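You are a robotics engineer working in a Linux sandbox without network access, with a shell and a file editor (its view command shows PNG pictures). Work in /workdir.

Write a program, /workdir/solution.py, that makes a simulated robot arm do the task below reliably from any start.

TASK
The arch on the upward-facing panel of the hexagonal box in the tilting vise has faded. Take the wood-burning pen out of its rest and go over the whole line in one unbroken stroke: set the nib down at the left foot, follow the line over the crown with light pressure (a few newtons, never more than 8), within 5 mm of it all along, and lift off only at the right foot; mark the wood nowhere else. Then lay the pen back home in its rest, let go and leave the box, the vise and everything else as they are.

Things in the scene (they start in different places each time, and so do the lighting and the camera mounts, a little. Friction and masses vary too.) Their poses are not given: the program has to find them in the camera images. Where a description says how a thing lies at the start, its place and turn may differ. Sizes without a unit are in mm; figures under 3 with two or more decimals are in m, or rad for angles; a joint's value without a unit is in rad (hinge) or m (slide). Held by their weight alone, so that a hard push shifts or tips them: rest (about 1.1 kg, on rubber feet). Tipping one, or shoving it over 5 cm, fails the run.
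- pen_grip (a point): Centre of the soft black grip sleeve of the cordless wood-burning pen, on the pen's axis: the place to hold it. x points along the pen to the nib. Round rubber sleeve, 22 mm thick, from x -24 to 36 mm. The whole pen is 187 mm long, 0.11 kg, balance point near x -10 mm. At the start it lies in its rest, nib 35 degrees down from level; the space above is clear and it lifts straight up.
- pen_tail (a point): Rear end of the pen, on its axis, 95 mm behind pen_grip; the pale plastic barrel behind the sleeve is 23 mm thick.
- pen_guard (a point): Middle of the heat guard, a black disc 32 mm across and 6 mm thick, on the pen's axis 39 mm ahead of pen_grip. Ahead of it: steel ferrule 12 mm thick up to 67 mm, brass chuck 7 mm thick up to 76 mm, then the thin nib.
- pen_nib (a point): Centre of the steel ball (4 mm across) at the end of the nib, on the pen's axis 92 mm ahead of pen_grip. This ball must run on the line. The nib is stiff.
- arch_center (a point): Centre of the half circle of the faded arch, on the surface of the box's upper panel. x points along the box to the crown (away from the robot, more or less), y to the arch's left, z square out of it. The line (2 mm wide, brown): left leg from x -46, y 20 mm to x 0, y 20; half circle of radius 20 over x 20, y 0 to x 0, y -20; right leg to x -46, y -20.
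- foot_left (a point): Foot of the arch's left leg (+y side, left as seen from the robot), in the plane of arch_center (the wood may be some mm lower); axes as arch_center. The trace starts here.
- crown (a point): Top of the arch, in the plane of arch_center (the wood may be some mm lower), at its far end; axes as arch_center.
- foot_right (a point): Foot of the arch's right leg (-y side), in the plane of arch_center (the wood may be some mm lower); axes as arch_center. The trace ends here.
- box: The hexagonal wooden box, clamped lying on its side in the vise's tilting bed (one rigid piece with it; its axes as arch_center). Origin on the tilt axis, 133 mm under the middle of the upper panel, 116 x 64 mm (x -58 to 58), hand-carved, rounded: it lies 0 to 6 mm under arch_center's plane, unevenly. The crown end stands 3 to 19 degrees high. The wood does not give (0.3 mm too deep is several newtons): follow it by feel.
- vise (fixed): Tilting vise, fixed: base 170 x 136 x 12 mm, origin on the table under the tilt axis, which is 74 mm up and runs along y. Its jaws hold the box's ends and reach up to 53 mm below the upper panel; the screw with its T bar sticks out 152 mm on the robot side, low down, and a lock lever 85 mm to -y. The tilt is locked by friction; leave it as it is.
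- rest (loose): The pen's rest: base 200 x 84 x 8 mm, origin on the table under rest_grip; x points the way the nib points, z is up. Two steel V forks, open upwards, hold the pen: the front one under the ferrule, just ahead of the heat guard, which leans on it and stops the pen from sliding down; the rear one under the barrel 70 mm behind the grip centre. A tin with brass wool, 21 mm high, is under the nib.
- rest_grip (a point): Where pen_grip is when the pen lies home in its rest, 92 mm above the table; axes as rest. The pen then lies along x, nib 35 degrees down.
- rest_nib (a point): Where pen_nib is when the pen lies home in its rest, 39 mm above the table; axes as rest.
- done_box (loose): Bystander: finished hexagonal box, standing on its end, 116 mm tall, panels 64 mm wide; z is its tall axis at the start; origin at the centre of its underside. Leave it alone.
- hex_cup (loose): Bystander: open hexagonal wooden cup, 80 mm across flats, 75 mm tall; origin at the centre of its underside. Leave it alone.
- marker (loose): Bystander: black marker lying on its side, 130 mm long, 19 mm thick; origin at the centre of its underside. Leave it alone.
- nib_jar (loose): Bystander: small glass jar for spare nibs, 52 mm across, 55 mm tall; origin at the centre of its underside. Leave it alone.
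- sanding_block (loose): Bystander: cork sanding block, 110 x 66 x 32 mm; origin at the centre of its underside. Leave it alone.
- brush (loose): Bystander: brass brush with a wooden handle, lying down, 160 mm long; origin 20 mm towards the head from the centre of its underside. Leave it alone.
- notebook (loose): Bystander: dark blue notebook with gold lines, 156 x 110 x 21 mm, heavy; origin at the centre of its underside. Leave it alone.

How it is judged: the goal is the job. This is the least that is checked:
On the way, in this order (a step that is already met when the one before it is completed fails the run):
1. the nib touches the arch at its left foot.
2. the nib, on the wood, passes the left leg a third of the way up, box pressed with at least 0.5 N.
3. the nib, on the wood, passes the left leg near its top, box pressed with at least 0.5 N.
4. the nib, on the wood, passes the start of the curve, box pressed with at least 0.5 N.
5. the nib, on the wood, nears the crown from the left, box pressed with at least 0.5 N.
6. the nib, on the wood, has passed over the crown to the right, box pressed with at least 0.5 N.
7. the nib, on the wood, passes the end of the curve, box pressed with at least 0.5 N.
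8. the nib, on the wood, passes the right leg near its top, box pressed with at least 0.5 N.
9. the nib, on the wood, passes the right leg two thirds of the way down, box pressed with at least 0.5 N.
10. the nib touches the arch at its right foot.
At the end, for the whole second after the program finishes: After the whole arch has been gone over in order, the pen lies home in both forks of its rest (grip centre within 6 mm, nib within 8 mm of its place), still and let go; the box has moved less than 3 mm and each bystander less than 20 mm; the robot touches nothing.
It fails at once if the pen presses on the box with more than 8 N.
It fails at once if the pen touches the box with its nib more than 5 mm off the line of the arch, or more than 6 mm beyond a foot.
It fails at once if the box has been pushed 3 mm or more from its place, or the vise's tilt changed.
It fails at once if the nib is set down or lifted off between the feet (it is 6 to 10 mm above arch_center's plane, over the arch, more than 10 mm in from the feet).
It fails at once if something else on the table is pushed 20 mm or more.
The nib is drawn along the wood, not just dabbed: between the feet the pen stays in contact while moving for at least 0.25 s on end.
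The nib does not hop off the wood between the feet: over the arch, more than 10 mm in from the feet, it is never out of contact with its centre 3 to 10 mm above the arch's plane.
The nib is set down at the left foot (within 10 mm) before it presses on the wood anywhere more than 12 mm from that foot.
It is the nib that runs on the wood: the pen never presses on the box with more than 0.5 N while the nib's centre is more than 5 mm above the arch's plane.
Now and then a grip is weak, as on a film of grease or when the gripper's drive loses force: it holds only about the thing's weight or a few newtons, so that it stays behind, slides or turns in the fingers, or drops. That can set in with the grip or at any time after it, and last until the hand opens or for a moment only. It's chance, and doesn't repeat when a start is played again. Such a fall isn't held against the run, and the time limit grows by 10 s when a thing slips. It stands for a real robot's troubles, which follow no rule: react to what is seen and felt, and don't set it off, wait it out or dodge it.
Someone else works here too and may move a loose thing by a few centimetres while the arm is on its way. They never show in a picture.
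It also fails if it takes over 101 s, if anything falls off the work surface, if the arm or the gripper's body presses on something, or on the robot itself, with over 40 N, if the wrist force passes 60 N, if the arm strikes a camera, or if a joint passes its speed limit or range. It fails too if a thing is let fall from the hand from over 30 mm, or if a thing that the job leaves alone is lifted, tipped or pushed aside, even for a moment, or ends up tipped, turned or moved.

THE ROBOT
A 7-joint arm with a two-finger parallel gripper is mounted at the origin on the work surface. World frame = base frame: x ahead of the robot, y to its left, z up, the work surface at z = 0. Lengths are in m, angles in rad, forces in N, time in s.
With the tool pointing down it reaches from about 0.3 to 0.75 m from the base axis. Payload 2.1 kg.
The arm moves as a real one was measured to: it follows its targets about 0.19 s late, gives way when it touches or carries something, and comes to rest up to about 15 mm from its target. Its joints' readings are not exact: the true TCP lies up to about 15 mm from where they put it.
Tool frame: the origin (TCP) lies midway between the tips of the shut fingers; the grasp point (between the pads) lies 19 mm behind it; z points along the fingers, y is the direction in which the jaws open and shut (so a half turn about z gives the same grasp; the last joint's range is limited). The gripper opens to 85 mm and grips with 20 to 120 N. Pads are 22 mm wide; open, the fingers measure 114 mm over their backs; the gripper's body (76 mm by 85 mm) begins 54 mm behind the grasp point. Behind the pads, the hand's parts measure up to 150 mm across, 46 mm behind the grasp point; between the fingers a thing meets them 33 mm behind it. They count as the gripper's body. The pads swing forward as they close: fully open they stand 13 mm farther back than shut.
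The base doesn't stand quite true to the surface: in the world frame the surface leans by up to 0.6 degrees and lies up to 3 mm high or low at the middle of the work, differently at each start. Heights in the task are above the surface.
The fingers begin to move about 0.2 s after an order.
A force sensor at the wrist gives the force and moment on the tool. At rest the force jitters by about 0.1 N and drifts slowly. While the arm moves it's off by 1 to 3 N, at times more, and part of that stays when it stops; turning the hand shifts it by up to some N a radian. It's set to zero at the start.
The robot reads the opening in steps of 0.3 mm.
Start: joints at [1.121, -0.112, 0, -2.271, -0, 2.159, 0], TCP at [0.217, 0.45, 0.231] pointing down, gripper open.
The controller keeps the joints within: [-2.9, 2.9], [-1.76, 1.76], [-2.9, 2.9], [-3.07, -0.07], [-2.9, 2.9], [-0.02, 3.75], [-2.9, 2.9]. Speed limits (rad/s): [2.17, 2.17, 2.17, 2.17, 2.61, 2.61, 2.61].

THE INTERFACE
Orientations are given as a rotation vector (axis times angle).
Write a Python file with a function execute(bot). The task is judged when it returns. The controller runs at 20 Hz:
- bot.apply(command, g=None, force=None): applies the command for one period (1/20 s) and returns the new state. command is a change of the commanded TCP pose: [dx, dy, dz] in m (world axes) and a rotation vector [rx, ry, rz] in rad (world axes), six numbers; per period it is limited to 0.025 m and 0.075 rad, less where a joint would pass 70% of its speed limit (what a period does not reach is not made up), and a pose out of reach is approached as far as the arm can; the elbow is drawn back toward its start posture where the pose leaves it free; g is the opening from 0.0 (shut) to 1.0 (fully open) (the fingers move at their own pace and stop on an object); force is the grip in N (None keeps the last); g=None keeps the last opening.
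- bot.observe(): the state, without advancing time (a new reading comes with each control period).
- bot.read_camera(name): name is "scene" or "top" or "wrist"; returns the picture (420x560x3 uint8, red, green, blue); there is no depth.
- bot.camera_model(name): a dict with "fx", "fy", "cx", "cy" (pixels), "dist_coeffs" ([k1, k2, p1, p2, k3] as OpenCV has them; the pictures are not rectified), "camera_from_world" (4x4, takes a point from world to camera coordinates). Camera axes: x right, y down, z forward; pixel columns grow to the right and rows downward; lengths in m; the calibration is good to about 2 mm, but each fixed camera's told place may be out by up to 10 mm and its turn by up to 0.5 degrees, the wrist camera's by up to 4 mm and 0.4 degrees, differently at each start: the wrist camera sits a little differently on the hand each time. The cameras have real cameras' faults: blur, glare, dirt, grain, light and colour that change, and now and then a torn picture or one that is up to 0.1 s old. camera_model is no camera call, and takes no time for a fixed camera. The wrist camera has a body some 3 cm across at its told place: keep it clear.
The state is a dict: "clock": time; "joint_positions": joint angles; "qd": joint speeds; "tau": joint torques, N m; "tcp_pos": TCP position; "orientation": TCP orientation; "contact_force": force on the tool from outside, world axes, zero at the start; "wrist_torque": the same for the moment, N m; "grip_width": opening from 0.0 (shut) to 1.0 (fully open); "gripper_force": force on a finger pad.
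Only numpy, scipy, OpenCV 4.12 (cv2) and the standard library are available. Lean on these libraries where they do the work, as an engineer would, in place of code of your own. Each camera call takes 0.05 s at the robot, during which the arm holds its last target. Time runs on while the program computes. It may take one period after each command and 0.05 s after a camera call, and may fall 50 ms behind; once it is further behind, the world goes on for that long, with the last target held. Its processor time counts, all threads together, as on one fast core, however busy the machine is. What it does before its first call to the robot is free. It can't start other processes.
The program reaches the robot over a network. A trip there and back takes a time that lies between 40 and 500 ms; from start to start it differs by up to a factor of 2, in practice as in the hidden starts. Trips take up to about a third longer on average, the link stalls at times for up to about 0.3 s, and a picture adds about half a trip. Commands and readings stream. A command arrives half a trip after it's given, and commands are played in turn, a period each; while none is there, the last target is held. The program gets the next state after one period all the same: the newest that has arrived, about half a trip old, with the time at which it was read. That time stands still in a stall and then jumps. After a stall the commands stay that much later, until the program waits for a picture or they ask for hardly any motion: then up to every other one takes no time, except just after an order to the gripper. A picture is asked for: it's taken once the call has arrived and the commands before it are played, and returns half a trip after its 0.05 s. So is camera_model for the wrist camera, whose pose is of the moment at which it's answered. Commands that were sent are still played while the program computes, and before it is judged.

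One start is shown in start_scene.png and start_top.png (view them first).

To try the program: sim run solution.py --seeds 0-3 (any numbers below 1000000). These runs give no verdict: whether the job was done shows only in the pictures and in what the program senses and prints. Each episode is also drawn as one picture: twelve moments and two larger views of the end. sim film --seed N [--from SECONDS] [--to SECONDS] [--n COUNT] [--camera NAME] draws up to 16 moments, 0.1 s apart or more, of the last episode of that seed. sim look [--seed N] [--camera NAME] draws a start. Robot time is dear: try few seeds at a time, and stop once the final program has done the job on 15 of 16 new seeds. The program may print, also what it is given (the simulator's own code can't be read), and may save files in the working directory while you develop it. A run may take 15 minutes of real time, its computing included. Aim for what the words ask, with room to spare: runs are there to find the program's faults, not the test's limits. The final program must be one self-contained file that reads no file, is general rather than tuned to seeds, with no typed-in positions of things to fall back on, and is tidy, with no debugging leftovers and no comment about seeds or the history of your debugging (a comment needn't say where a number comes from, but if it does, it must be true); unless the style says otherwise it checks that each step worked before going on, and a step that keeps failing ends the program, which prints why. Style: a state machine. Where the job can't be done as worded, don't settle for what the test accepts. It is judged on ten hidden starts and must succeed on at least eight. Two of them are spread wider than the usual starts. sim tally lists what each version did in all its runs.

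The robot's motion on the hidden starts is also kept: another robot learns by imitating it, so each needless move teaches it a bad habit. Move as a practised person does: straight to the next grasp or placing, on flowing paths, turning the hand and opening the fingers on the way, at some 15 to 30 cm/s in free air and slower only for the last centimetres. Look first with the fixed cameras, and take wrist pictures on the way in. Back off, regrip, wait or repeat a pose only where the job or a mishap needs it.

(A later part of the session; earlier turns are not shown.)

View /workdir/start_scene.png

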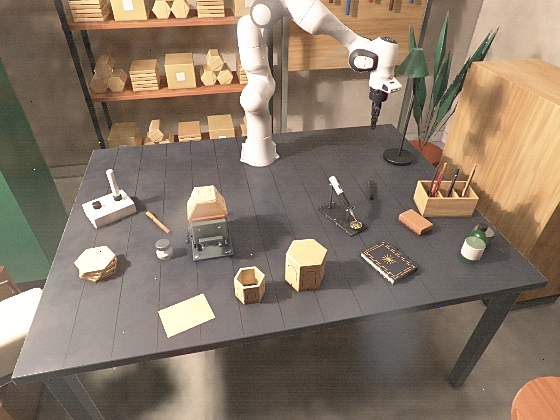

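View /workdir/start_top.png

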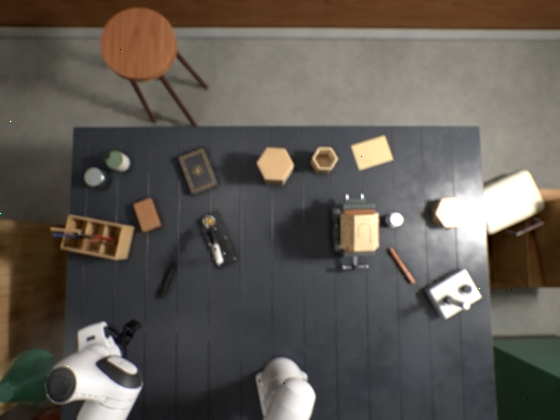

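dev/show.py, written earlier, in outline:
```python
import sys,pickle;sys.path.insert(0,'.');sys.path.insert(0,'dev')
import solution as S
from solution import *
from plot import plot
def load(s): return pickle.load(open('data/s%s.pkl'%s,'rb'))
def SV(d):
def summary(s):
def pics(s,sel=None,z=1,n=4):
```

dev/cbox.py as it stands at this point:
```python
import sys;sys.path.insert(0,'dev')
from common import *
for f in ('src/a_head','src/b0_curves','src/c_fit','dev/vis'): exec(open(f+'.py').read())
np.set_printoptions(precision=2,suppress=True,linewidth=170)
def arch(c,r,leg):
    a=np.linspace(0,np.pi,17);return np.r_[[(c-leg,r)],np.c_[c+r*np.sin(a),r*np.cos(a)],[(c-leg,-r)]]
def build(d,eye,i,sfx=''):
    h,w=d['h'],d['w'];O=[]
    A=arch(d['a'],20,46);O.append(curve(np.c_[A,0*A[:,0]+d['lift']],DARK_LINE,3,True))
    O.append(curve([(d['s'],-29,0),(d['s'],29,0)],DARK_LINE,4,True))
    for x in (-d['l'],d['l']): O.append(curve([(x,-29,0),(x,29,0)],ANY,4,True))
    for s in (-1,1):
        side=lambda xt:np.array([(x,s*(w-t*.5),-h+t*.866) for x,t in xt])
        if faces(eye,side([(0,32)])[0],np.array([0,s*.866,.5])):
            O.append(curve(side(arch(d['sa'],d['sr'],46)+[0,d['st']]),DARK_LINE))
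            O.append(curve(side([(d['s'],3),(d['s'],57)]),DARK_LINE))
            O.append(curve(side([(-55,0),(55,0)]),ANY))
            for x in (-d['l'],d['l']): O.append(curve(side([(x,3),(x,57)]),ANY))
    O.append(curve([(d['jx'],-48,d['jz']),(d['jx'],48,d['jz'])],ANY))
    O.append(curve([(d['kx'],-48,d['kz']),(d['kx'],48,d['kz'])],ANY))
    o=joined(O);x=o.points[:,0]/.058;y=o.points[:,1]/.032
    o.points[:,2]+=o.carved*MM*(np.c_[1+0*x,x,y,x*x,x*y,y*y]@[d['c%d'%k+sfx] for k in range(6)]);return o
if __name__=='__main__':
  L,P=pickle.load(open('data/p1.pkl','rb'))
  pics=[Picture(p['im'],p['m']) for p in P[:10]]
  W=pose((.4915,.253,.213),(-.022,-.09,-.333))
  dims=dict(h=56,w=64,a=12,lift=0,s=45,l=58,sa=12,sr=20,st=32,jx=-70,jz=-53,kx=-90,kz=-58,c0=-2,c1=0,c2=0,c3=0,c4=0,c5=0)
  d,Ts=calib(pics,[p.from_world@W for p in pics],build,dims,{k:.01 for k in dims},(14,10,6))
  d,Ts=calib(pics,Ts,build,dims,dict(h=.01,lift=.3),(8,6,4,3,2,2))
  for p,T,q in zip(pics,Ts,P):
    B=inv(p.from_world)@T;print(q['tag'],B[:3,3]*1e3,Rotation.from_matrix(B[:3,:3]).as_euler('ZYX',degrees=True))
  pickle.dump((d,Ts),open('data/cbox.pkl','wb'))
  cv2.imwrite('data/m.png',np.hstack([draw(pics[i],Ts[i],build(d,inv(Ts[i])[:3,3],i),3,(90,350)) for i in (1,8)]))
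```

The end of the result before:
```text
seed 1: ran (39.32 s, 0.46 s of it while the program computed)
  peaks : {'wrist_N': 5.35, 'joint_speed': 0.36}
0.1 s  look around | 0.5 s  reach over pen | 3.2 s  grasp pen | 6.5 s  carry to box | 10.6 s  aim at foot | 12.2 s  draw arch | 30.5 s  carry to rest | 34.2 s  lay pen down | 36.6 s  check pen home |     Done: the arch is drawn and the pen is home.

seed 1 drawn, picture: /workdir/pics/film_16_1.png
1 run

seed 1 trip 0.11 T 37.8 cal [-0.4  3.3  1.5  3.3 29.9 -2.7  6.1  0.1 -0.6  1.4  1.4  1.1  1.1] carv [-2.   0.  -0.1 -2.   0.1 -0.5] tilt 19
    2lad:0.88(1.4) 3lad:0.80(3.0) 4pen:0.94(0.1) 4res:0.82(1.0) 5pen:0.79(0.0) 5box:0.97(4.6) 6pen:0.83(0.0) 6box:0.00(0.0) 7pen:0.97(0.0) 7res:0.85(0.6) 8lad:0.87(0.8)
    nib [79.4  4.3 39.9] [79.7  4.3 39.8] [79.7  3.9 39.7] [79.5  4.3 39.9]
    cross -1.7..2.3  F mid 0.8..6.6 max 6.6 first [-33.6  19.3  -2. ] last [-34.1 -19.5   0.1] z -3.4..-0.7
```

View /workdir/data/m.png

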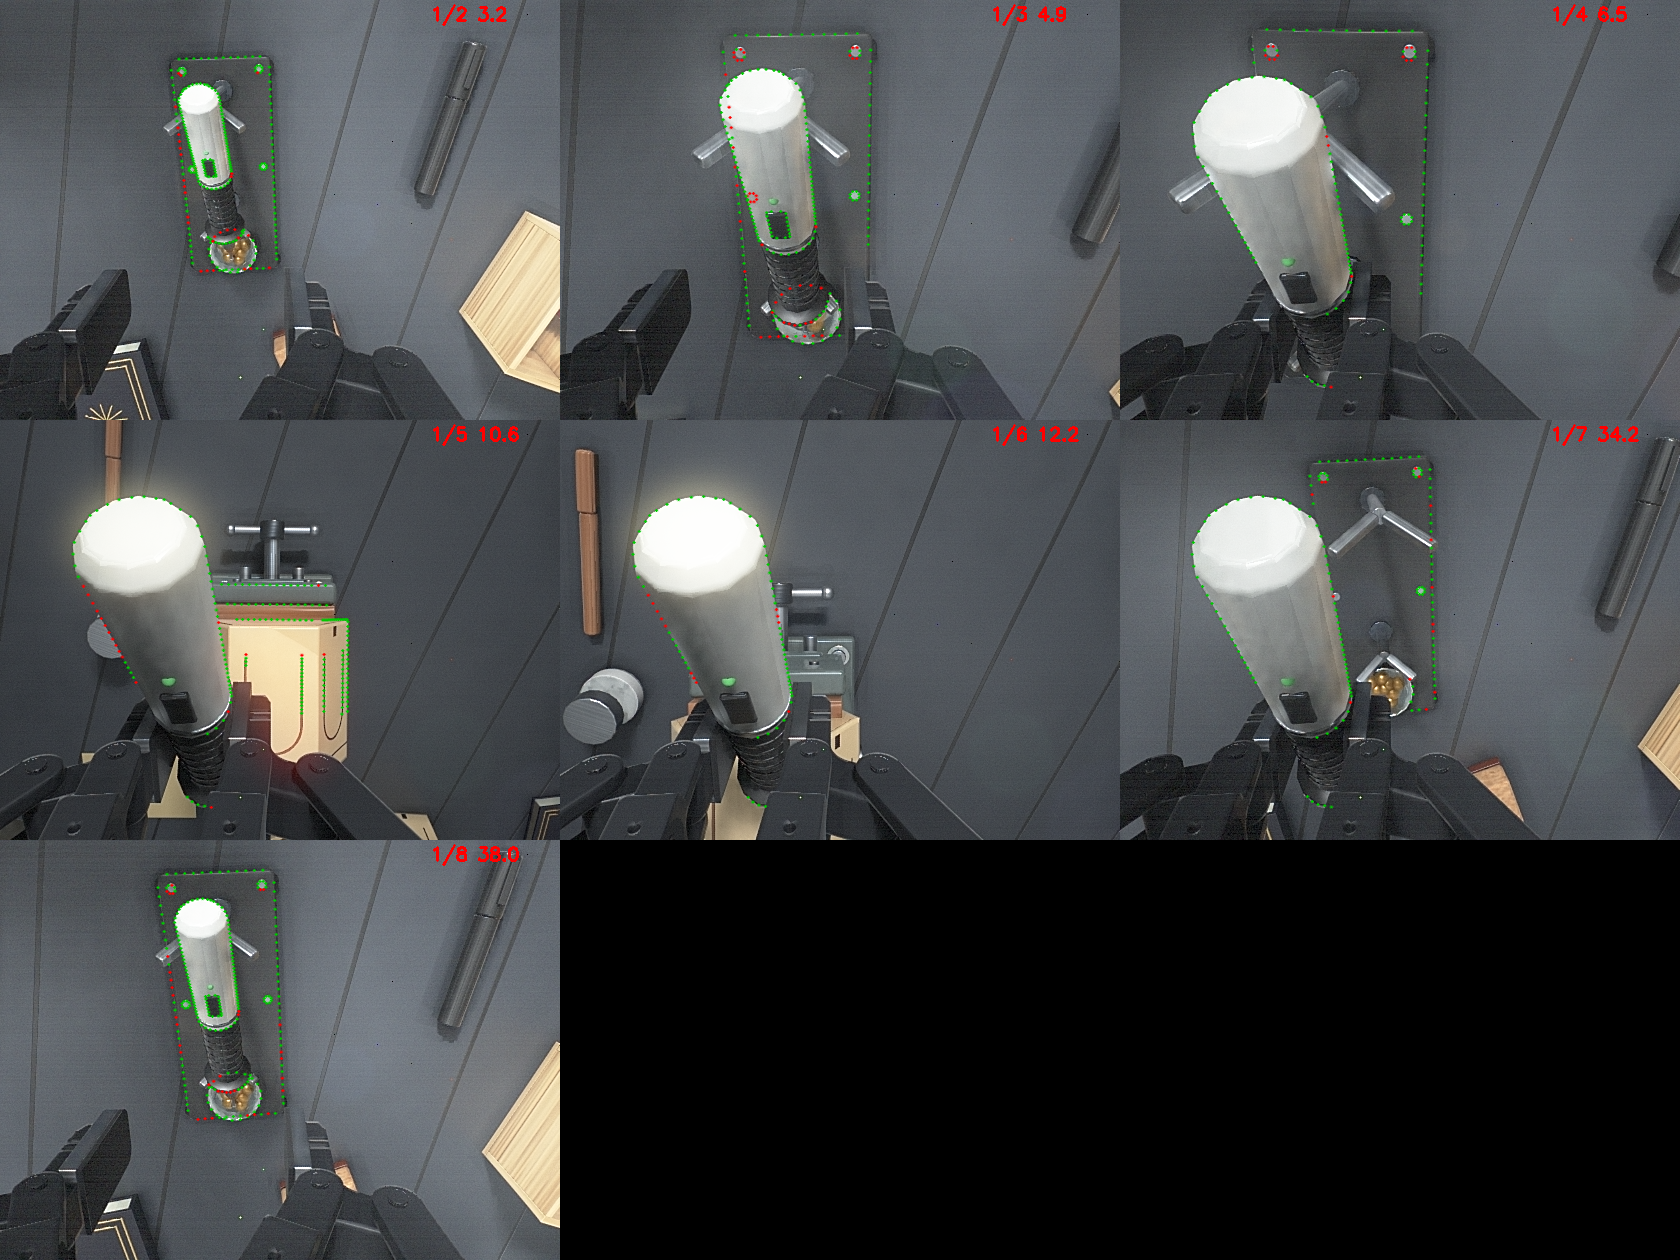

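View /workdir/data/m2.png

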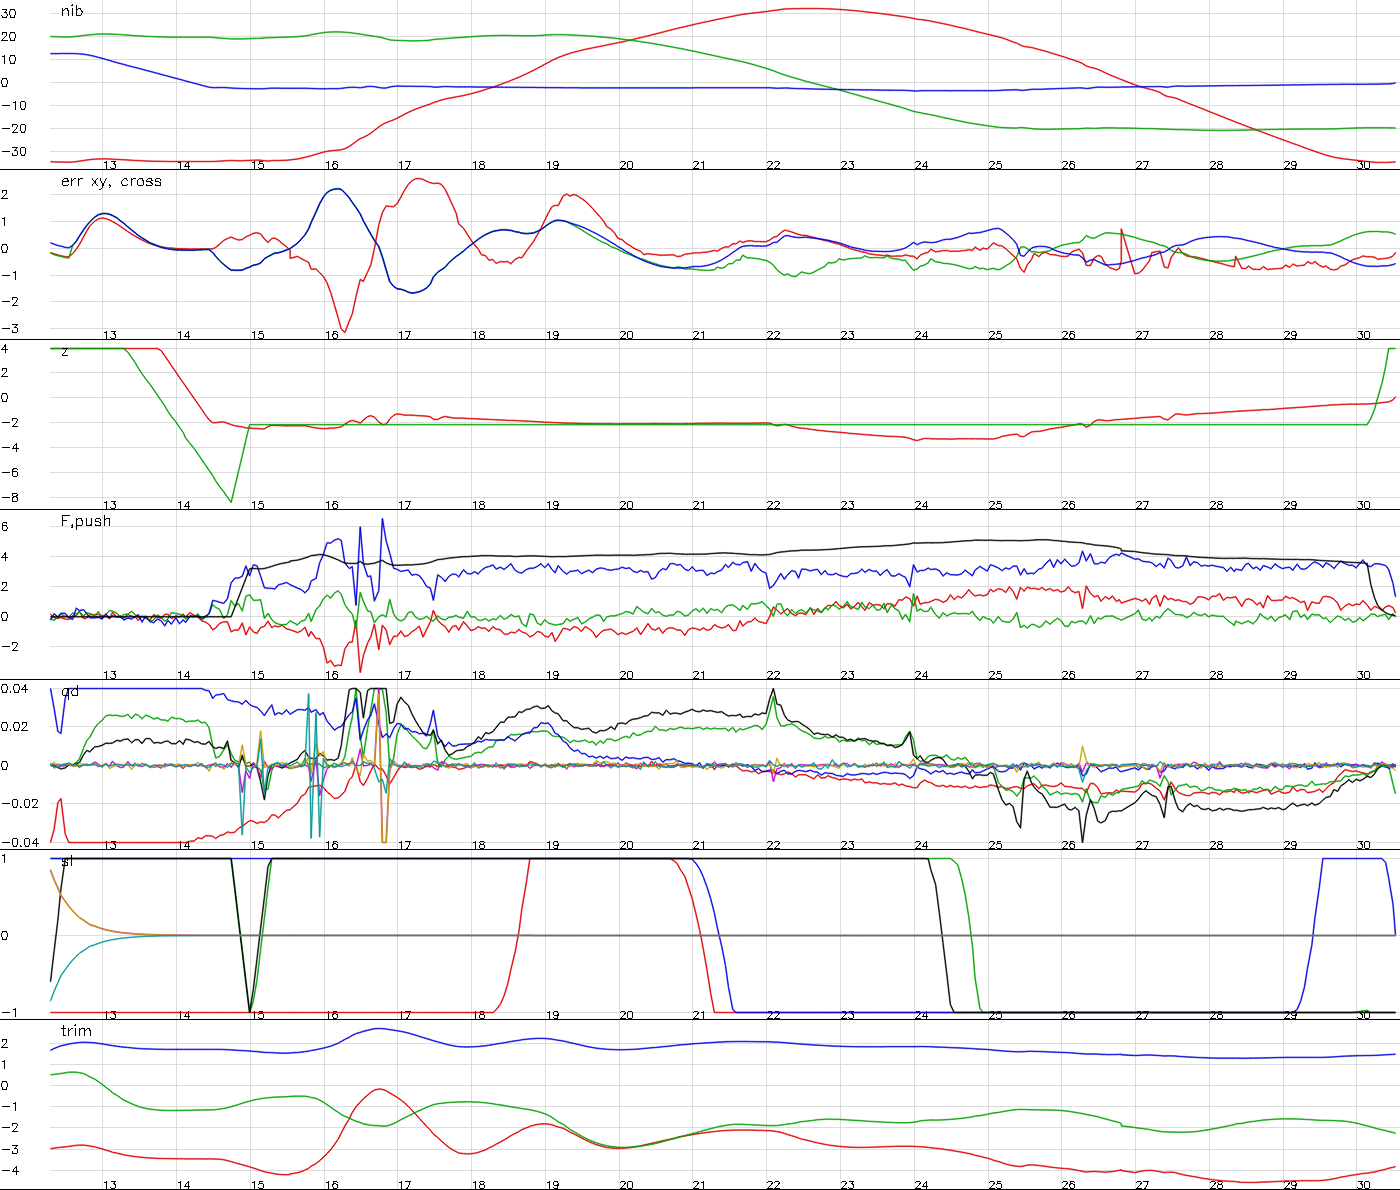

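```bash
cd /workdir; python3 -c "
import sys;sys.path.insert(0,'dev')
from show import *
np.set_printoptions(precision=2)
D=load(1);L=D['log']
for x in D['stroke']:
    if 14.3<x['t']<17.7 or 21.8<x['t']<22.3 or 25.2<x['t']<25.6: l=L[x['i']];print('%.2f'%x['t'],x['nib']*1e3,x['F'],l['wrist_torque'],(l['qd']*1e3).round(),round(l['gripper_force'],1))
cv2.imwrite('data/m.png',np.hstack([i[:,150:1150] for i in pics(1,(5,6),3)]))
"
```

View /workdir/data/m.png

View /workdir/pics/film_16_1.png

```text
14.33 [-34.    19.97  -0.87] [-0.27 -0.22 -0.1 ] [0.02 0.04 0.  ] [-38.  22.  41.  11.   0.  -0.   1.] 107.8
14.38 [-34.01  19.98  -1.31] [-0.35 -0.02  0.04] [ 0.01  0.05 -0.01] [-37.  22.  39.  11.  -0.  -0.  -1.] 107.8
14.43 [-34.    19.97  -1.71] [-0.5   0.22  0.19] [0.02 0.15 0.01] [-37.  20.  39.  12.   0.  -3.  -1.] 107.7
14.48 [-34.    19.87  -1.94] [-0.87  0.81  1.1 ] [0.11 0.26 0.03] [-37.  10.  35.  10.   0.   1.   1.] 107.7
14.53 [-33.94  19.72  -1.95] [-0.74  0.63  1.05] [0.09 0.2  0.04] [-38.   4.  37.   9.   1.   0.  -0.] 107.7
14.57 [-33.82  19.56  -1.9 ] [-0.44  0.51  0.97] [0.05 0.17 0.03] [-36.   5.  37.   9.  -1.   0.   1.] 107.7
14.63 [-33.68  19.42  -1.9 ] [-0.34 -0.11  0.9 ] [0.02 0.17 0.02] [-36.   8.  37.   9.  -1.  -2.   0.] 107.8
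14.68 [-33.61  19.3   -1.99] [-0.34  0.15  1.22] [0.   0.15 0.  ] [-35.  11.  34.  13.   1.   0.  -1.] 107.7
14.73 [-33.56  19.21  -2.1 ] [-1.    1.08  2.27] [0.15 0.45 0.07] [-35.   6.  34.   3.  -1.   1.   1.] 107.8
14.78 [-33.62  19.2   -2.2 ] [-0.87  0.7   2.58] [0.17 0.45 0.07] [-35.   3.  33.   2.   2.   1.   1.] 107.8
14.83 [-33.66  19.2   -2.25] [-0.89  0.88  2.58] [0.18 0.45 0.07] [-33.   2.  33.  -1.  -1.   0.   1.] 107.8
14.88 [-33.65  19.21  -2.29] [-0.41  0.38  2.7 ] [ 0.05  0.36 -0.03] [-32.   4.  32.   5. -14.  11. -36.] 107.8
14.93 [-33.55  19.27  -2.36] [-1.2   1.37  3.39] [0.24 0.56 0.1 ] [-30.   1.  34.  -0.  -3.   0.  -1.] 107.9
14.98 [-33.49  19.32  -2.38] [-0.68  1.47  2.74] [0.31 0.4  0.07] [-29.   2.  32.  -0.  -7.  -1.  -4.] 107.9
15.03 [-33.42  19.39  -2.4 ] [-1.01  1.11  3.47] [0.28 0.55 0.1 ] [-29.  -1.  31.   1.   2.  -2.  -1.] 107.9
15.08 [-33.4   19.42  -2.41] [-1.1   1.11  3.41] [0.29 0.55 0.11] [-30.  -1.  30.  -1.  -1.   2.  -1.] 107.9
15.13 [-33.44  19.47  -2.44] [-0.71  1.14  2.71] [0.26 0.37 0.03] [-29.  -2.  28.  -8.  -6.  18.  14.] 107.9
15.18 [-33.63  19.64  -2.45] [-0.64 -0.1   1.94] [-0.08  0.18 -0.11] [-30. -13.  26. -18.   2.  -1. -14.] 107.9
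15.23 [-33.75  19.71  -2.26] [-0.29  0.22  1.91] [0.05 0.07 0.  ] [-28. -12.  29.  -5.  -1.  -0.  -1.] 107.9
15.28 [-33.61  19.78  -2.15] [-0.72 -0.19  1.9 ] [-0.1   0.22 -0.01] [-26.  -3.  31.   0.  -2.   1.   0.] 108.1
15.32 [-33.55  19.84  -2.17] [-0.61 -0.38  1.85] [-0.15  0.23 -0.01] [-26.   1.  26.  -0.  -0.  -0.   1.] 108.1
15.38 [-33.53  19.86  -2.17] [-0.67 -0.49  2.14] [-0.13  0.25 -0.01] [-27.   1.  27.  -1.  -1.   1.   2.] 108.1
15.43 [-33.5   19.9   -2.18] [-0.56 -0.54  2.2 ] [-0.14  0.25 -0.02] [-25.  -1.  27.  -1.   0.   1.  -0.] 108.1
15.48 [-33.42  19.96  -2.2 ] [-0.81 -0.5   2.29] [-0.16  0.28 -0.02] [-23.  -1.  29.   0.  -1.   1.   1.] 108.1
15.53 [-33.3   20.01  -2.2 ] [-0.87 -0.27  2.15] [-0.15  0.29 -0.01] [-23.  -2.  27.   1.  -1.  -1.  -0.] 108.1
15.53 [-33.3   20.01  -2.2 ] [-0.87 -0.27  2.15] [-0.15  0.29 -0.01] [-23.  -2.  27.   1.  -1.  -1.  -0.] 108.1
15.63 [-32.88  20.21  -2.2 ] [-1.05 -0.54  1.92] [-0.16  0.27 -0.02] [-20.  -1.  29.   3.  -0.  -0.   2.] 108.1
15.68 [-32.56  20.36  -2.19] [-0.94 -0.28  1.81] [-0.18  0.25 -0.01] [-16.  -0.  29.   6.   0.   1.  -1.] 108.1
15.73 [-32.18  20.52  -2.19] [-0.7  -0.23  1.62] [-0.18  0.21 -0.01] [-15.   3.  29.   8.   0.   0.  -0.] 108.1
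15.78 [-31.75  20.75  -2.24] [-1.3   0.23  1.84] [-0.02  0.3   0.08] [-11.   0.  30.   4.  -1.   5.  37.] 108.0
15.82 [-31.46  20.99  -2.3 ] [-0.98 -0.32  2.4 ] [-0.13  0.41 -0.08] [-11.   1.  28.   4.  -8.  -4. -38.] 108.0
15.88 [-30.85  21.38  -2.36] [-1.45  0.48  2.55] [-0.01  0.4   0.01] [-11.   1.  29.   4.   3.  11.  27.] 108.0
15.93 [-30.38  21.69  -2.41] [-1.45  0.74  3.6 ] [-0.    0.62 -0.06] [-10.   1.  26.   6. -16.   5. -37.] 107.9
15.98 [-29.93  21.93  -2.42] [-2.03  1.2   4.16] [0.23 0.82 0.13] [-11.  -1.  27.   5.  -8.   7.   4.] 108.0
16.03 [-29.57  22.11  -2.41] [-3.08  1.43  4.93] [0.21 1.05 0.13] [-14.  -1.  23.   3.  -2.   1.   0.] 108.1
16.08 [-29.33  22.19  -2.39] [-2.92  1.26  4.92] [0.2  1.13 0.14] [-15.  -0.  21.   3.  -0.  -0.  -0.] 108.1
16.13 [-29.19  22.24  -2.37] [-3.3   1.58  5.12] [0.21 1.19 0.15] [-17.   1.  18.   3.  -1.  -1.  -1.] 108.1
16.18 [-29.07  22.25  -2.34] [-3.22  1.73  5.21] [0.21 1.25 0.15] [-17.   0.  20.   4.  -0.  -0.  -0.] 108.2
16.23 [-28.9   22.22  -2.27] [-3.25  1.5   5.1 ] [0.15 1.13 0.11] [-15.   1.  20.  10.   1.   2.  -1.] 108.1
16.27 [-28.42  22.1   -2.07] [-2.14  0.82  3.59] [0.03 0.79 0.07] [-13.   5.  23.  24.   1.   1.   0.] 108.1
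16.33 [-27.4   21.91  -1.84] [-1.7   0.39  3.22] [-0.02  0.67  0.05] [-7. 18. 27. 39.  0. -0.  1.] 108.2
16.38 [-26.53  21.74  -1.78] [-1.68  0.2   3.35] [-0.    0.63  0.05] [-6. 25. 28. 46.  2.  4.  1.] 108.2
16.43 [-25.29  21.55  -1.84] [-0.25 -0.78  0.78] [-0.06  0.05 -0.02] [ 0. 44. 35. 62. -1. -2. -0.] 107.9
16.48 [-24.04  21.3   -1.97] [-3.71  1.63  5.99] [0.25 1.49 0.17] [-8. 15. 13. 38.  9. -5.  0.] 108.2
16.52 [-23.51  21.05  -1.74] [-2.59  1.04  3.57] [0.14 0.92 0.1 ] [-10.   5.  18.  25.  -0.   6.   2.] 108.1
16.58 [-22.56  20.76  -1.46] [-1.75  0.39  2.68] [0.01 0.6  0.04] [-7. 19. 24. 39.  0.  2.  1.] 108.1
16.62 [-21.71  20.55  -1.4 ] [-1.34  0.34  2.72] [0.   0.53 0.05] [-3. 29. 26. 48.  1.  3.  1.] 108.0
16.68 [-20.5   20.32  -1.51] [-0.49 -0.39  1.06] [-0.08  0.07 -0.01] [ 1. 47. 32. 65. -1.  0. -2.] 107.9
16.73 [-19.01  20.09  -1.89] [-2.18  0.01  1.74] [-0.21  0.59 -0.02] [-2. 45. 22. 54. 68. 37. -8.] 107.9
16.78 [-17.94  19.7   -2.1 ] [-0.56  0.14  6.56] [-0.11  0.85  0.03] [ -2.  40.  14.  69. -70. -69.  -7.] 108.4
16.83 [-17.09  19.22  -2.07] [-0.87 -0.01  5.06] [-0.12  0.71  0.  ] [ -5.  28.  16.  62. -49. -55. -14.] 108.0
16.88 [-16.51  18.78  -1.67] [-1.86  1.16  4.24] [0.33 0.87 0.17] [-10.  -1.  14.  22.  -2.  -3.   4.] 108.0
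16.93 [-15.93  18.6   -1.37] [-1.3   0.22  3.25] [-0.01  0.59  0.04] [-6.  4. 19. 23.  2.  2.  1.] 108.0
16.98 [-15.2   18.51  -1.24] [-1.3  -0.16  3.16] [-0.06  0.44  0.01] [-3. 16. 22. 32.  0.  0. -0.] 108.0
17.03 [-14.36  18.49  -1.28] [-0.95 -0.27  3.03] [-0.07  0.47  0.01] [-0. 21. 22. 35. -0. -1. -1.] 107.9
17.08 [-13.51  18.45  -1.34] [-1.31 -0.17  3.08] [-0.05  0.49  0.01] [-1. 20. 19. 33. -1.  1.  2.] 107.9
17.13 [-12.69  18.38  -1.35] [-1.23  0.29  3.11] [-0.04  0.45  0.02] [-1. 18. 19. 31.  1.  0. -0.] 107.9
17.18 [-11.95  18.35  -1.35] [-1.01  0.33  2.78] [-0.06  0.43  0.01] [-1. 15. 18. 27. -0. -1. -0.] 107.9
17.23 [-11.27  18.36  -1.37] [-0.84 -0.03  2.83] [-0.06  0.41  0.01] [-1. 13. 17. 23. -1. -0. -0.] 107.9
17.28 [-10.66  18.4   -1.39] [-0.63 -0.16  2.75] [-0.06  0.4   0.01] [-2. 12. 17. 20. -1. -1. -0.] 107.9
17.33 [-10.1   18.46  -1.41] [-1.34 -0.12  2.43] [-0.07  0.4  -0.  ] [-1.  9. 17. 17.  0.  1. -1.] 107.9
17.38 [-9.57 18.54 -1.42] [-0.85  0.02  2.01] [-0.06  0.33 -0.  ] [-0.  9. 15. 16. -1.  1.  1.] 107.9
17.43 [-9.02 18.69 -1.49] [-0.34 -0.19  1.91] [-0.02  0.15 -0.01] [-1. 12. 22. 16.  0.  1. -0.] 107.9
17.48 [-8.45 18.95 -1.66] [ 0.43 -0.28  1.11] [ 0.02 -0.03 -0.01] [ 0. 19. 29. 18. -1. -0.  2.] 107.9
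17.53 [-7.84 19.13 -1.69] [-0.23  0.05  2.8 ] [0.04 0.28 0.02] [-1.  1. 15. 11. -2.  1.  2.] 107.8
17.58 [-7.29 19.22 -1.54] [-0.48 -0.14  2.64] [-0.05  0.35  0.  ] [ 1. -1. 12. 13.  2.  1.  0.] 108.0
17.63 [-6.87 19.31 -1.45] [-0.64 -0.2   2.35] [-0.09  0.29 -0.01] [-1.  3. 10.  8.  1. -1. -0.] 108.0
17.68 [-6.55 19.48 -1.51] [-1.02 -0.04  2.69] [-0.09  0.33 -0.01] [-1.  5. 12.  5.  0. -1.  0.] 108.0
21.83 [30.51  7.87 -1.98] [-0.09  0.86  3.56] [0.28 0.38 0.08] [-3. 21. -3. 27.  0.  1. -1.] 107.8
21.88 [30.69  7.41 -1.98] [-0.32  0.92  3.22] [0.28 0.38 0.07] [-4. 20. -2. 26.  0. -0. -1.] 107.8
21.93 [30.87  6.93 -1.97] [-0.38  1.    3.02] [0.27 0.37 0.07] [-3. 19. -3. 27. -0.  0.  0.] 107.8
21.98 [31.04  6.46 -1.97] [-0.45  0.73  2.92] [0.24 0.3  0.05] [-3. 21. -3. 27. -0. -1. -0.] 107.8
22.03 [31.26  5.94 -1.98] [0.   0.52 1.9 ] [0.17 0.15 0.02] [-3. 28. -2. 34.  2.  1.  3.] 107.8
22.08 [31.51  5.37 -2.11] [0.65 0.04 2.09] [ 0.07  0.05 -0.01] [-4. 36. -3. 41. -8. -4.  0.] 107.9
22.13 [31.69  4.73 -2.2 ] [0.46 0.84 2.47] [0.31 0.14 0.05] [-4. 25. -4. 32. -2.  4. -0.] 107.7
22.18 [31.95  4.15 -2.14] [0.19 0.87 2.9 ] [0.25 0.21 0.05] [-5. 21. -3. 31. -1. -0.  0.] 107.7
22.23 [32.16  3.61 -2.08] [0.39 0.29 2.5 ] [0.21 0.2  0.04] [-4. 21. -2. 26.  1.  1. -1.] 107.8
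22.27 [32.25  3.19 -2.11] [0.56 0.07 2.8 ] [0.22 0.19 0.04] [-3. 21. -4. 24. -1. -0.  0.] 107.9
25.23 [ 19.09 -19.34  -2.98] [ 1.63 -0.33  3.25] [ 0.09 -0.31 -0.03] [-12. -13.  -3. -20.  -1.   0.  -0.] 107.7
25.28 [ 18.52 -19.41  -2.94] [ 1.99 -0.36  3.18] [ 0.1  -0.31 -0.02] [-12. -13.  -1. -20.  -1.  -0.  -1.] 107.7
25.33 [ 17.94 -19.46  -2.9 ] [ 1.7  -0.16  3.38] [ 0.13 -0.26 -0.02] [-11. -14.  -1. -21.  -0.   0.   1.] 107.7
25.38 [ 17.35 -19.45  -2.87] [1.18 0.29 3.39] [ 0.21 -0.15  0.02] [-11. -16.   0. -29.  -0.  -4.  -1.] 107.7
25.43 [ 16.52 -19.23  -3.05] [ 1.96 -0.72  2.79] [-0.   -0.5  -0.09] [-12. -13.  -2. -32.  -1.   1.   1.] 107.8
25.48 [ 15.93 -19.33  -3.06] [ 1.72 -0.58  3.2 ] [ 0.12 -0.43 -0.03] [-12.  -7.   1.  -7.  -1.  -1.   1.] 107.6
25.52 [ 15.73 -19.51  -2.89] [ 1.97 -0.74  2.86] [ 0.03 -0.46 -0.05] [-11.  -7.   1.  -3.  -0.  -0.  -1.] 107.7
25.58 [ 15.46 -19.73  -2.69] [ 1.88 -0.52  2.91] [ 0.01 -0.41 -0.06] [-10.  -6.  -0.  -9.   0.   1.   0.] 107.9
```

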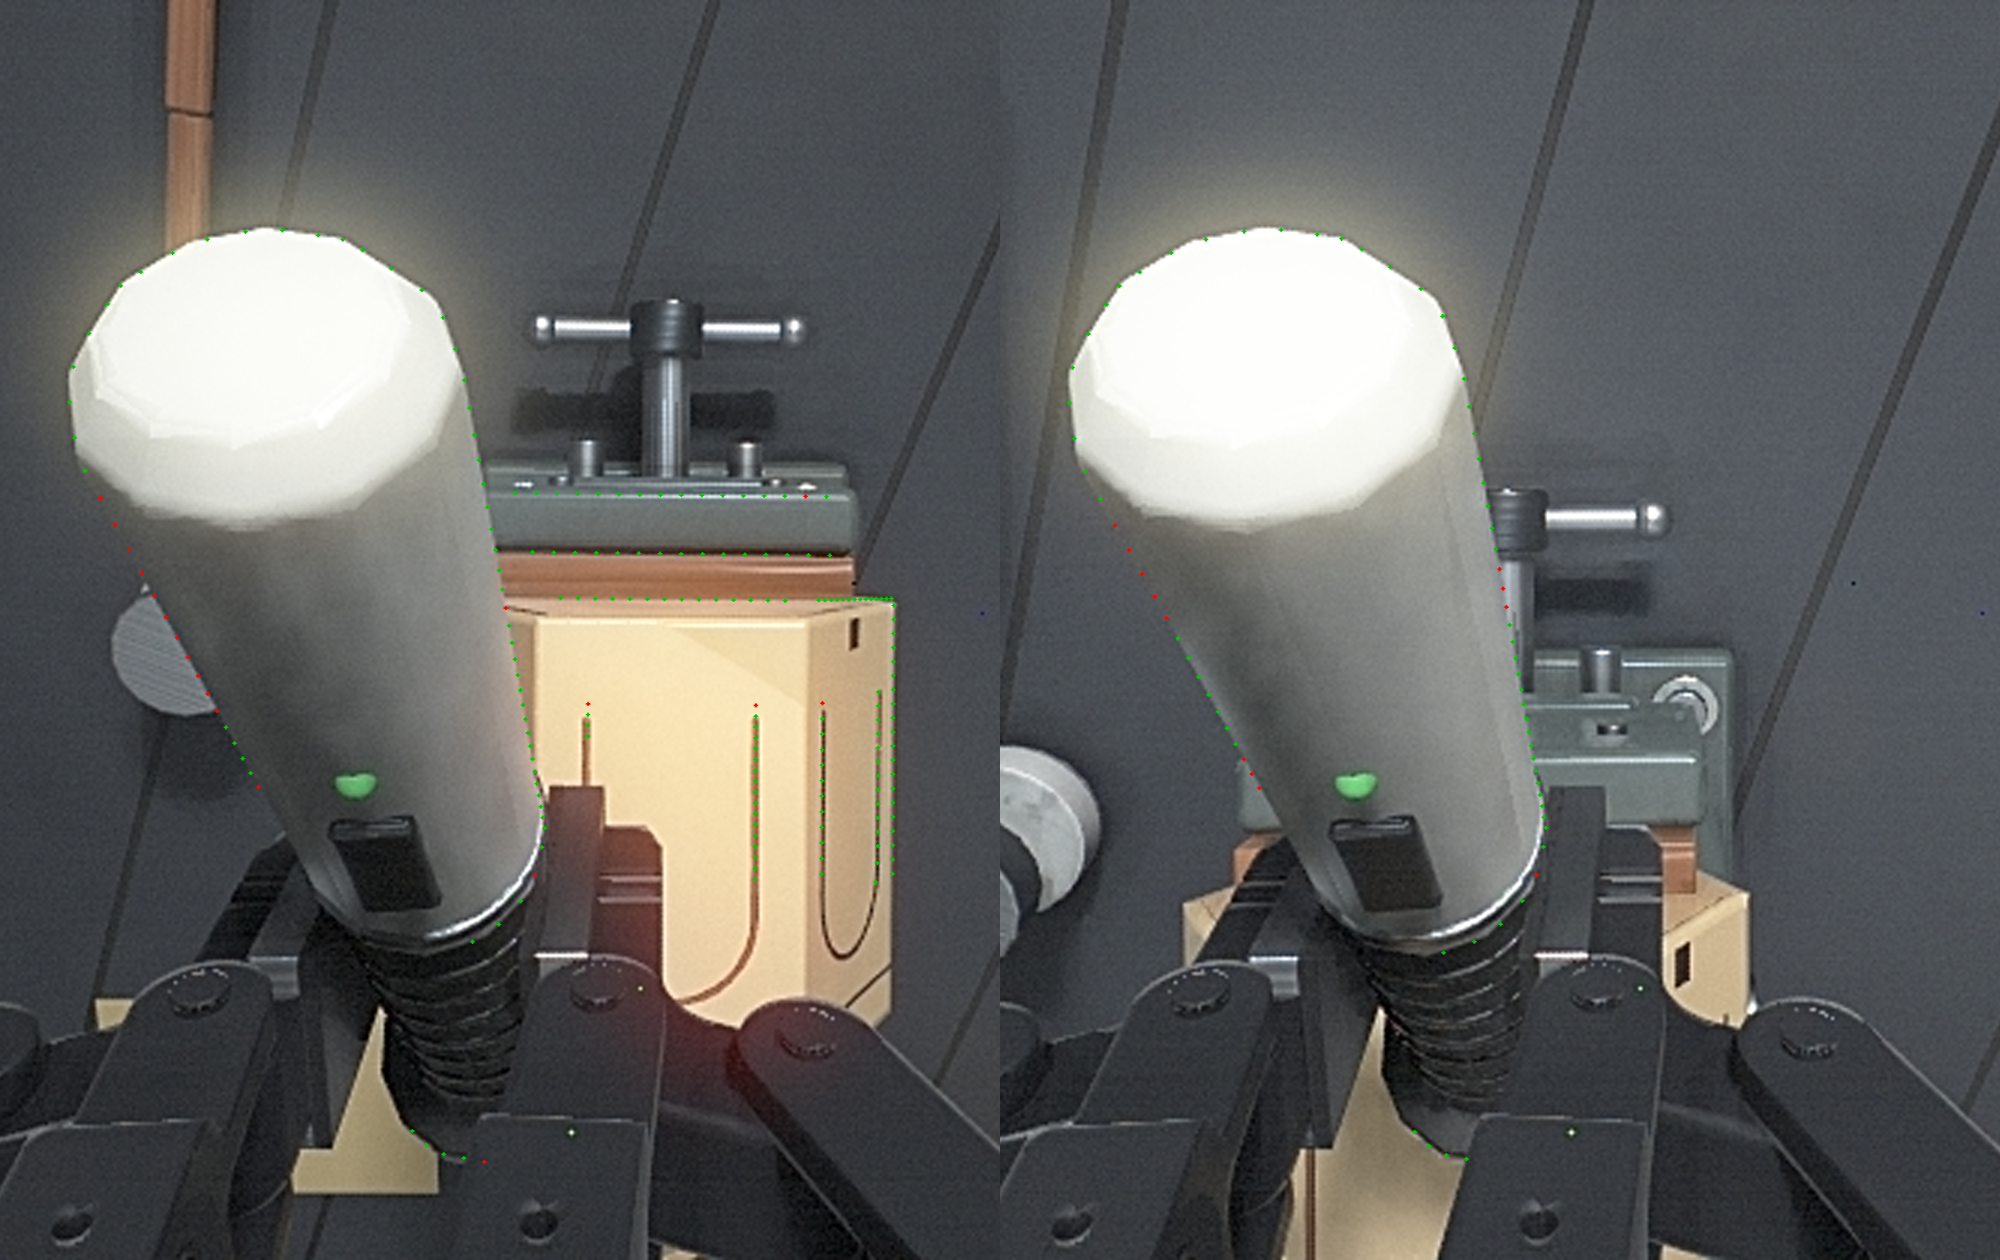

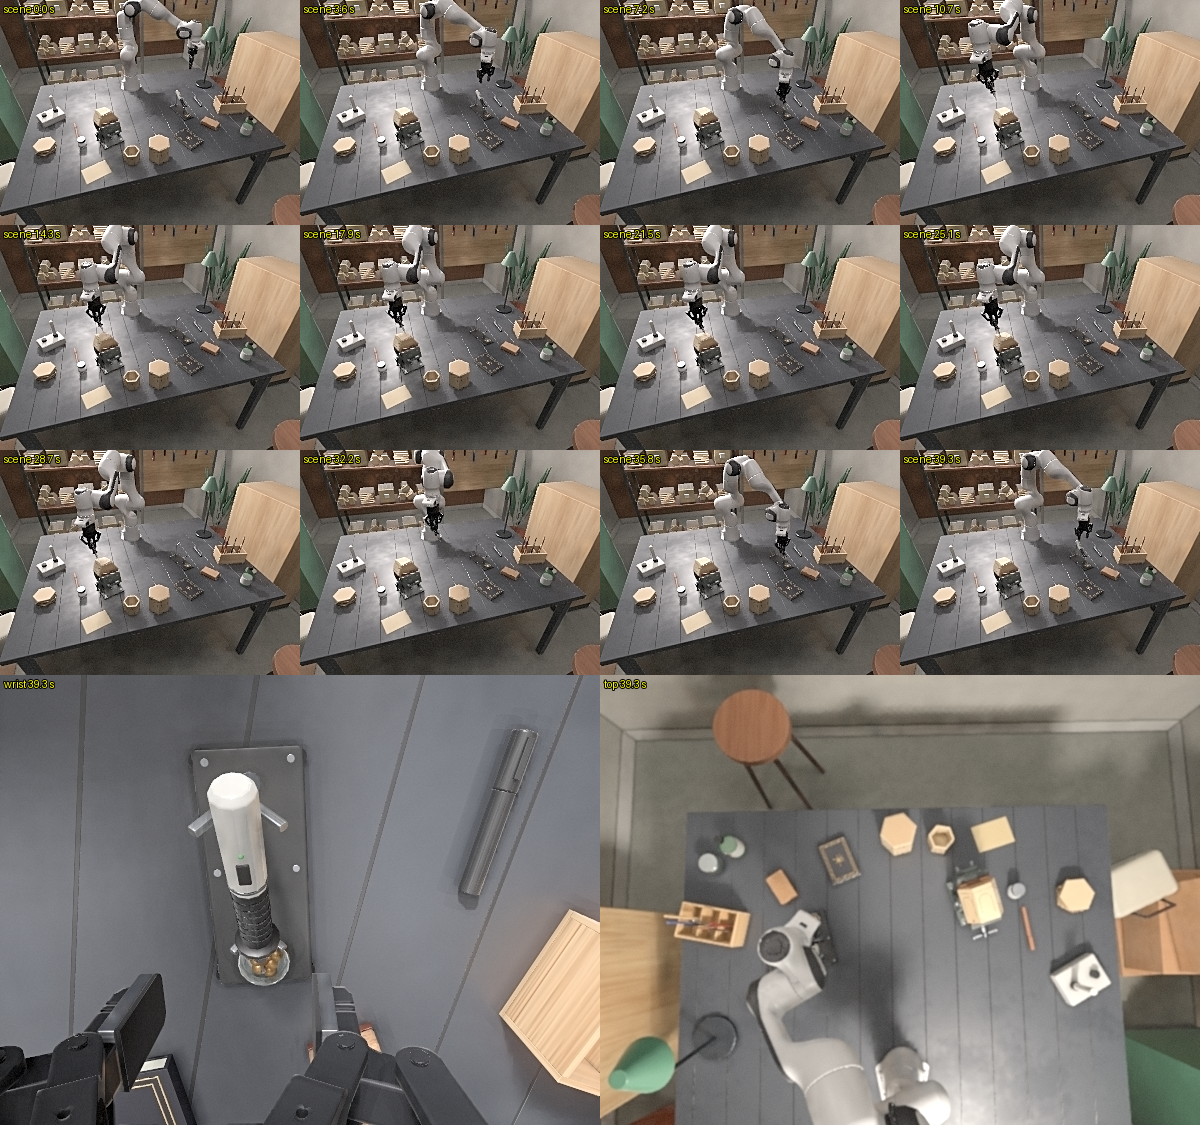

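```bash
cd /workdir; python3 - <<'E'
s=open('dev/cbox.py').read()
s=s.replace("            O.append(curve(side([(-55,0),(55,0)]),ANY))","""            O.append(curve(side([(-55,0),(55,0)]),ANY))
            O.append(curve(side([(d['n1'],32-d['nw']),(d['n2'],32-d['nw']),(d['n2'],32+d['nw']),(d['n1'],32+d['nw']),(d['n1'],32-d['nw'])]),ANY,2))
            O.append(curve([(-69,s*d['jy'],d['jz']),(-60,s*d['jy'],d['jz'])],ANY,3))
            O.append(curve([(-85,s*d['ky'],d['kz']),(-72,s*d['ky'],d['kz'])],ANY,3))""").replace("dims=dict(h=56,","dims=dict(n1=-56,n2=-48,nw=1.8,jy=50,ky=52,h=56,").replace("kx=-90,kz=-58,c0=-2","kx=-87,kz=-61,c0=2")
open('dev/cbox.py','w').write(s)
E
python3 dev/cbox.py | sed -n 2p
```

```text
med 0.12471522018313866 n1=-55.54(0.16) n2=-47.94(0.14) nw=3.08(0.15) jy=51.35(0.20) ky=53.52(0.21) h=56.00(0.01) w=63.71(0.13) a=11.74(0.13) lift=-0.03(0.26) s=44.22(0.10) l=57.86(0.14) sa=11.64(0.13) sr=19.97(0.10) st=31.92(0.13) jx=-69.92(0.17) jz=-53.06(0.55) kx=-87.18(0.23) kz=-61.72(0.56) c0=4.05(0.43) c1=1.62(0.23) c2=1.04(0.29) c3=-3.60(0.41) c4=2.16(0.33) c5=-0.60(0.31)
```

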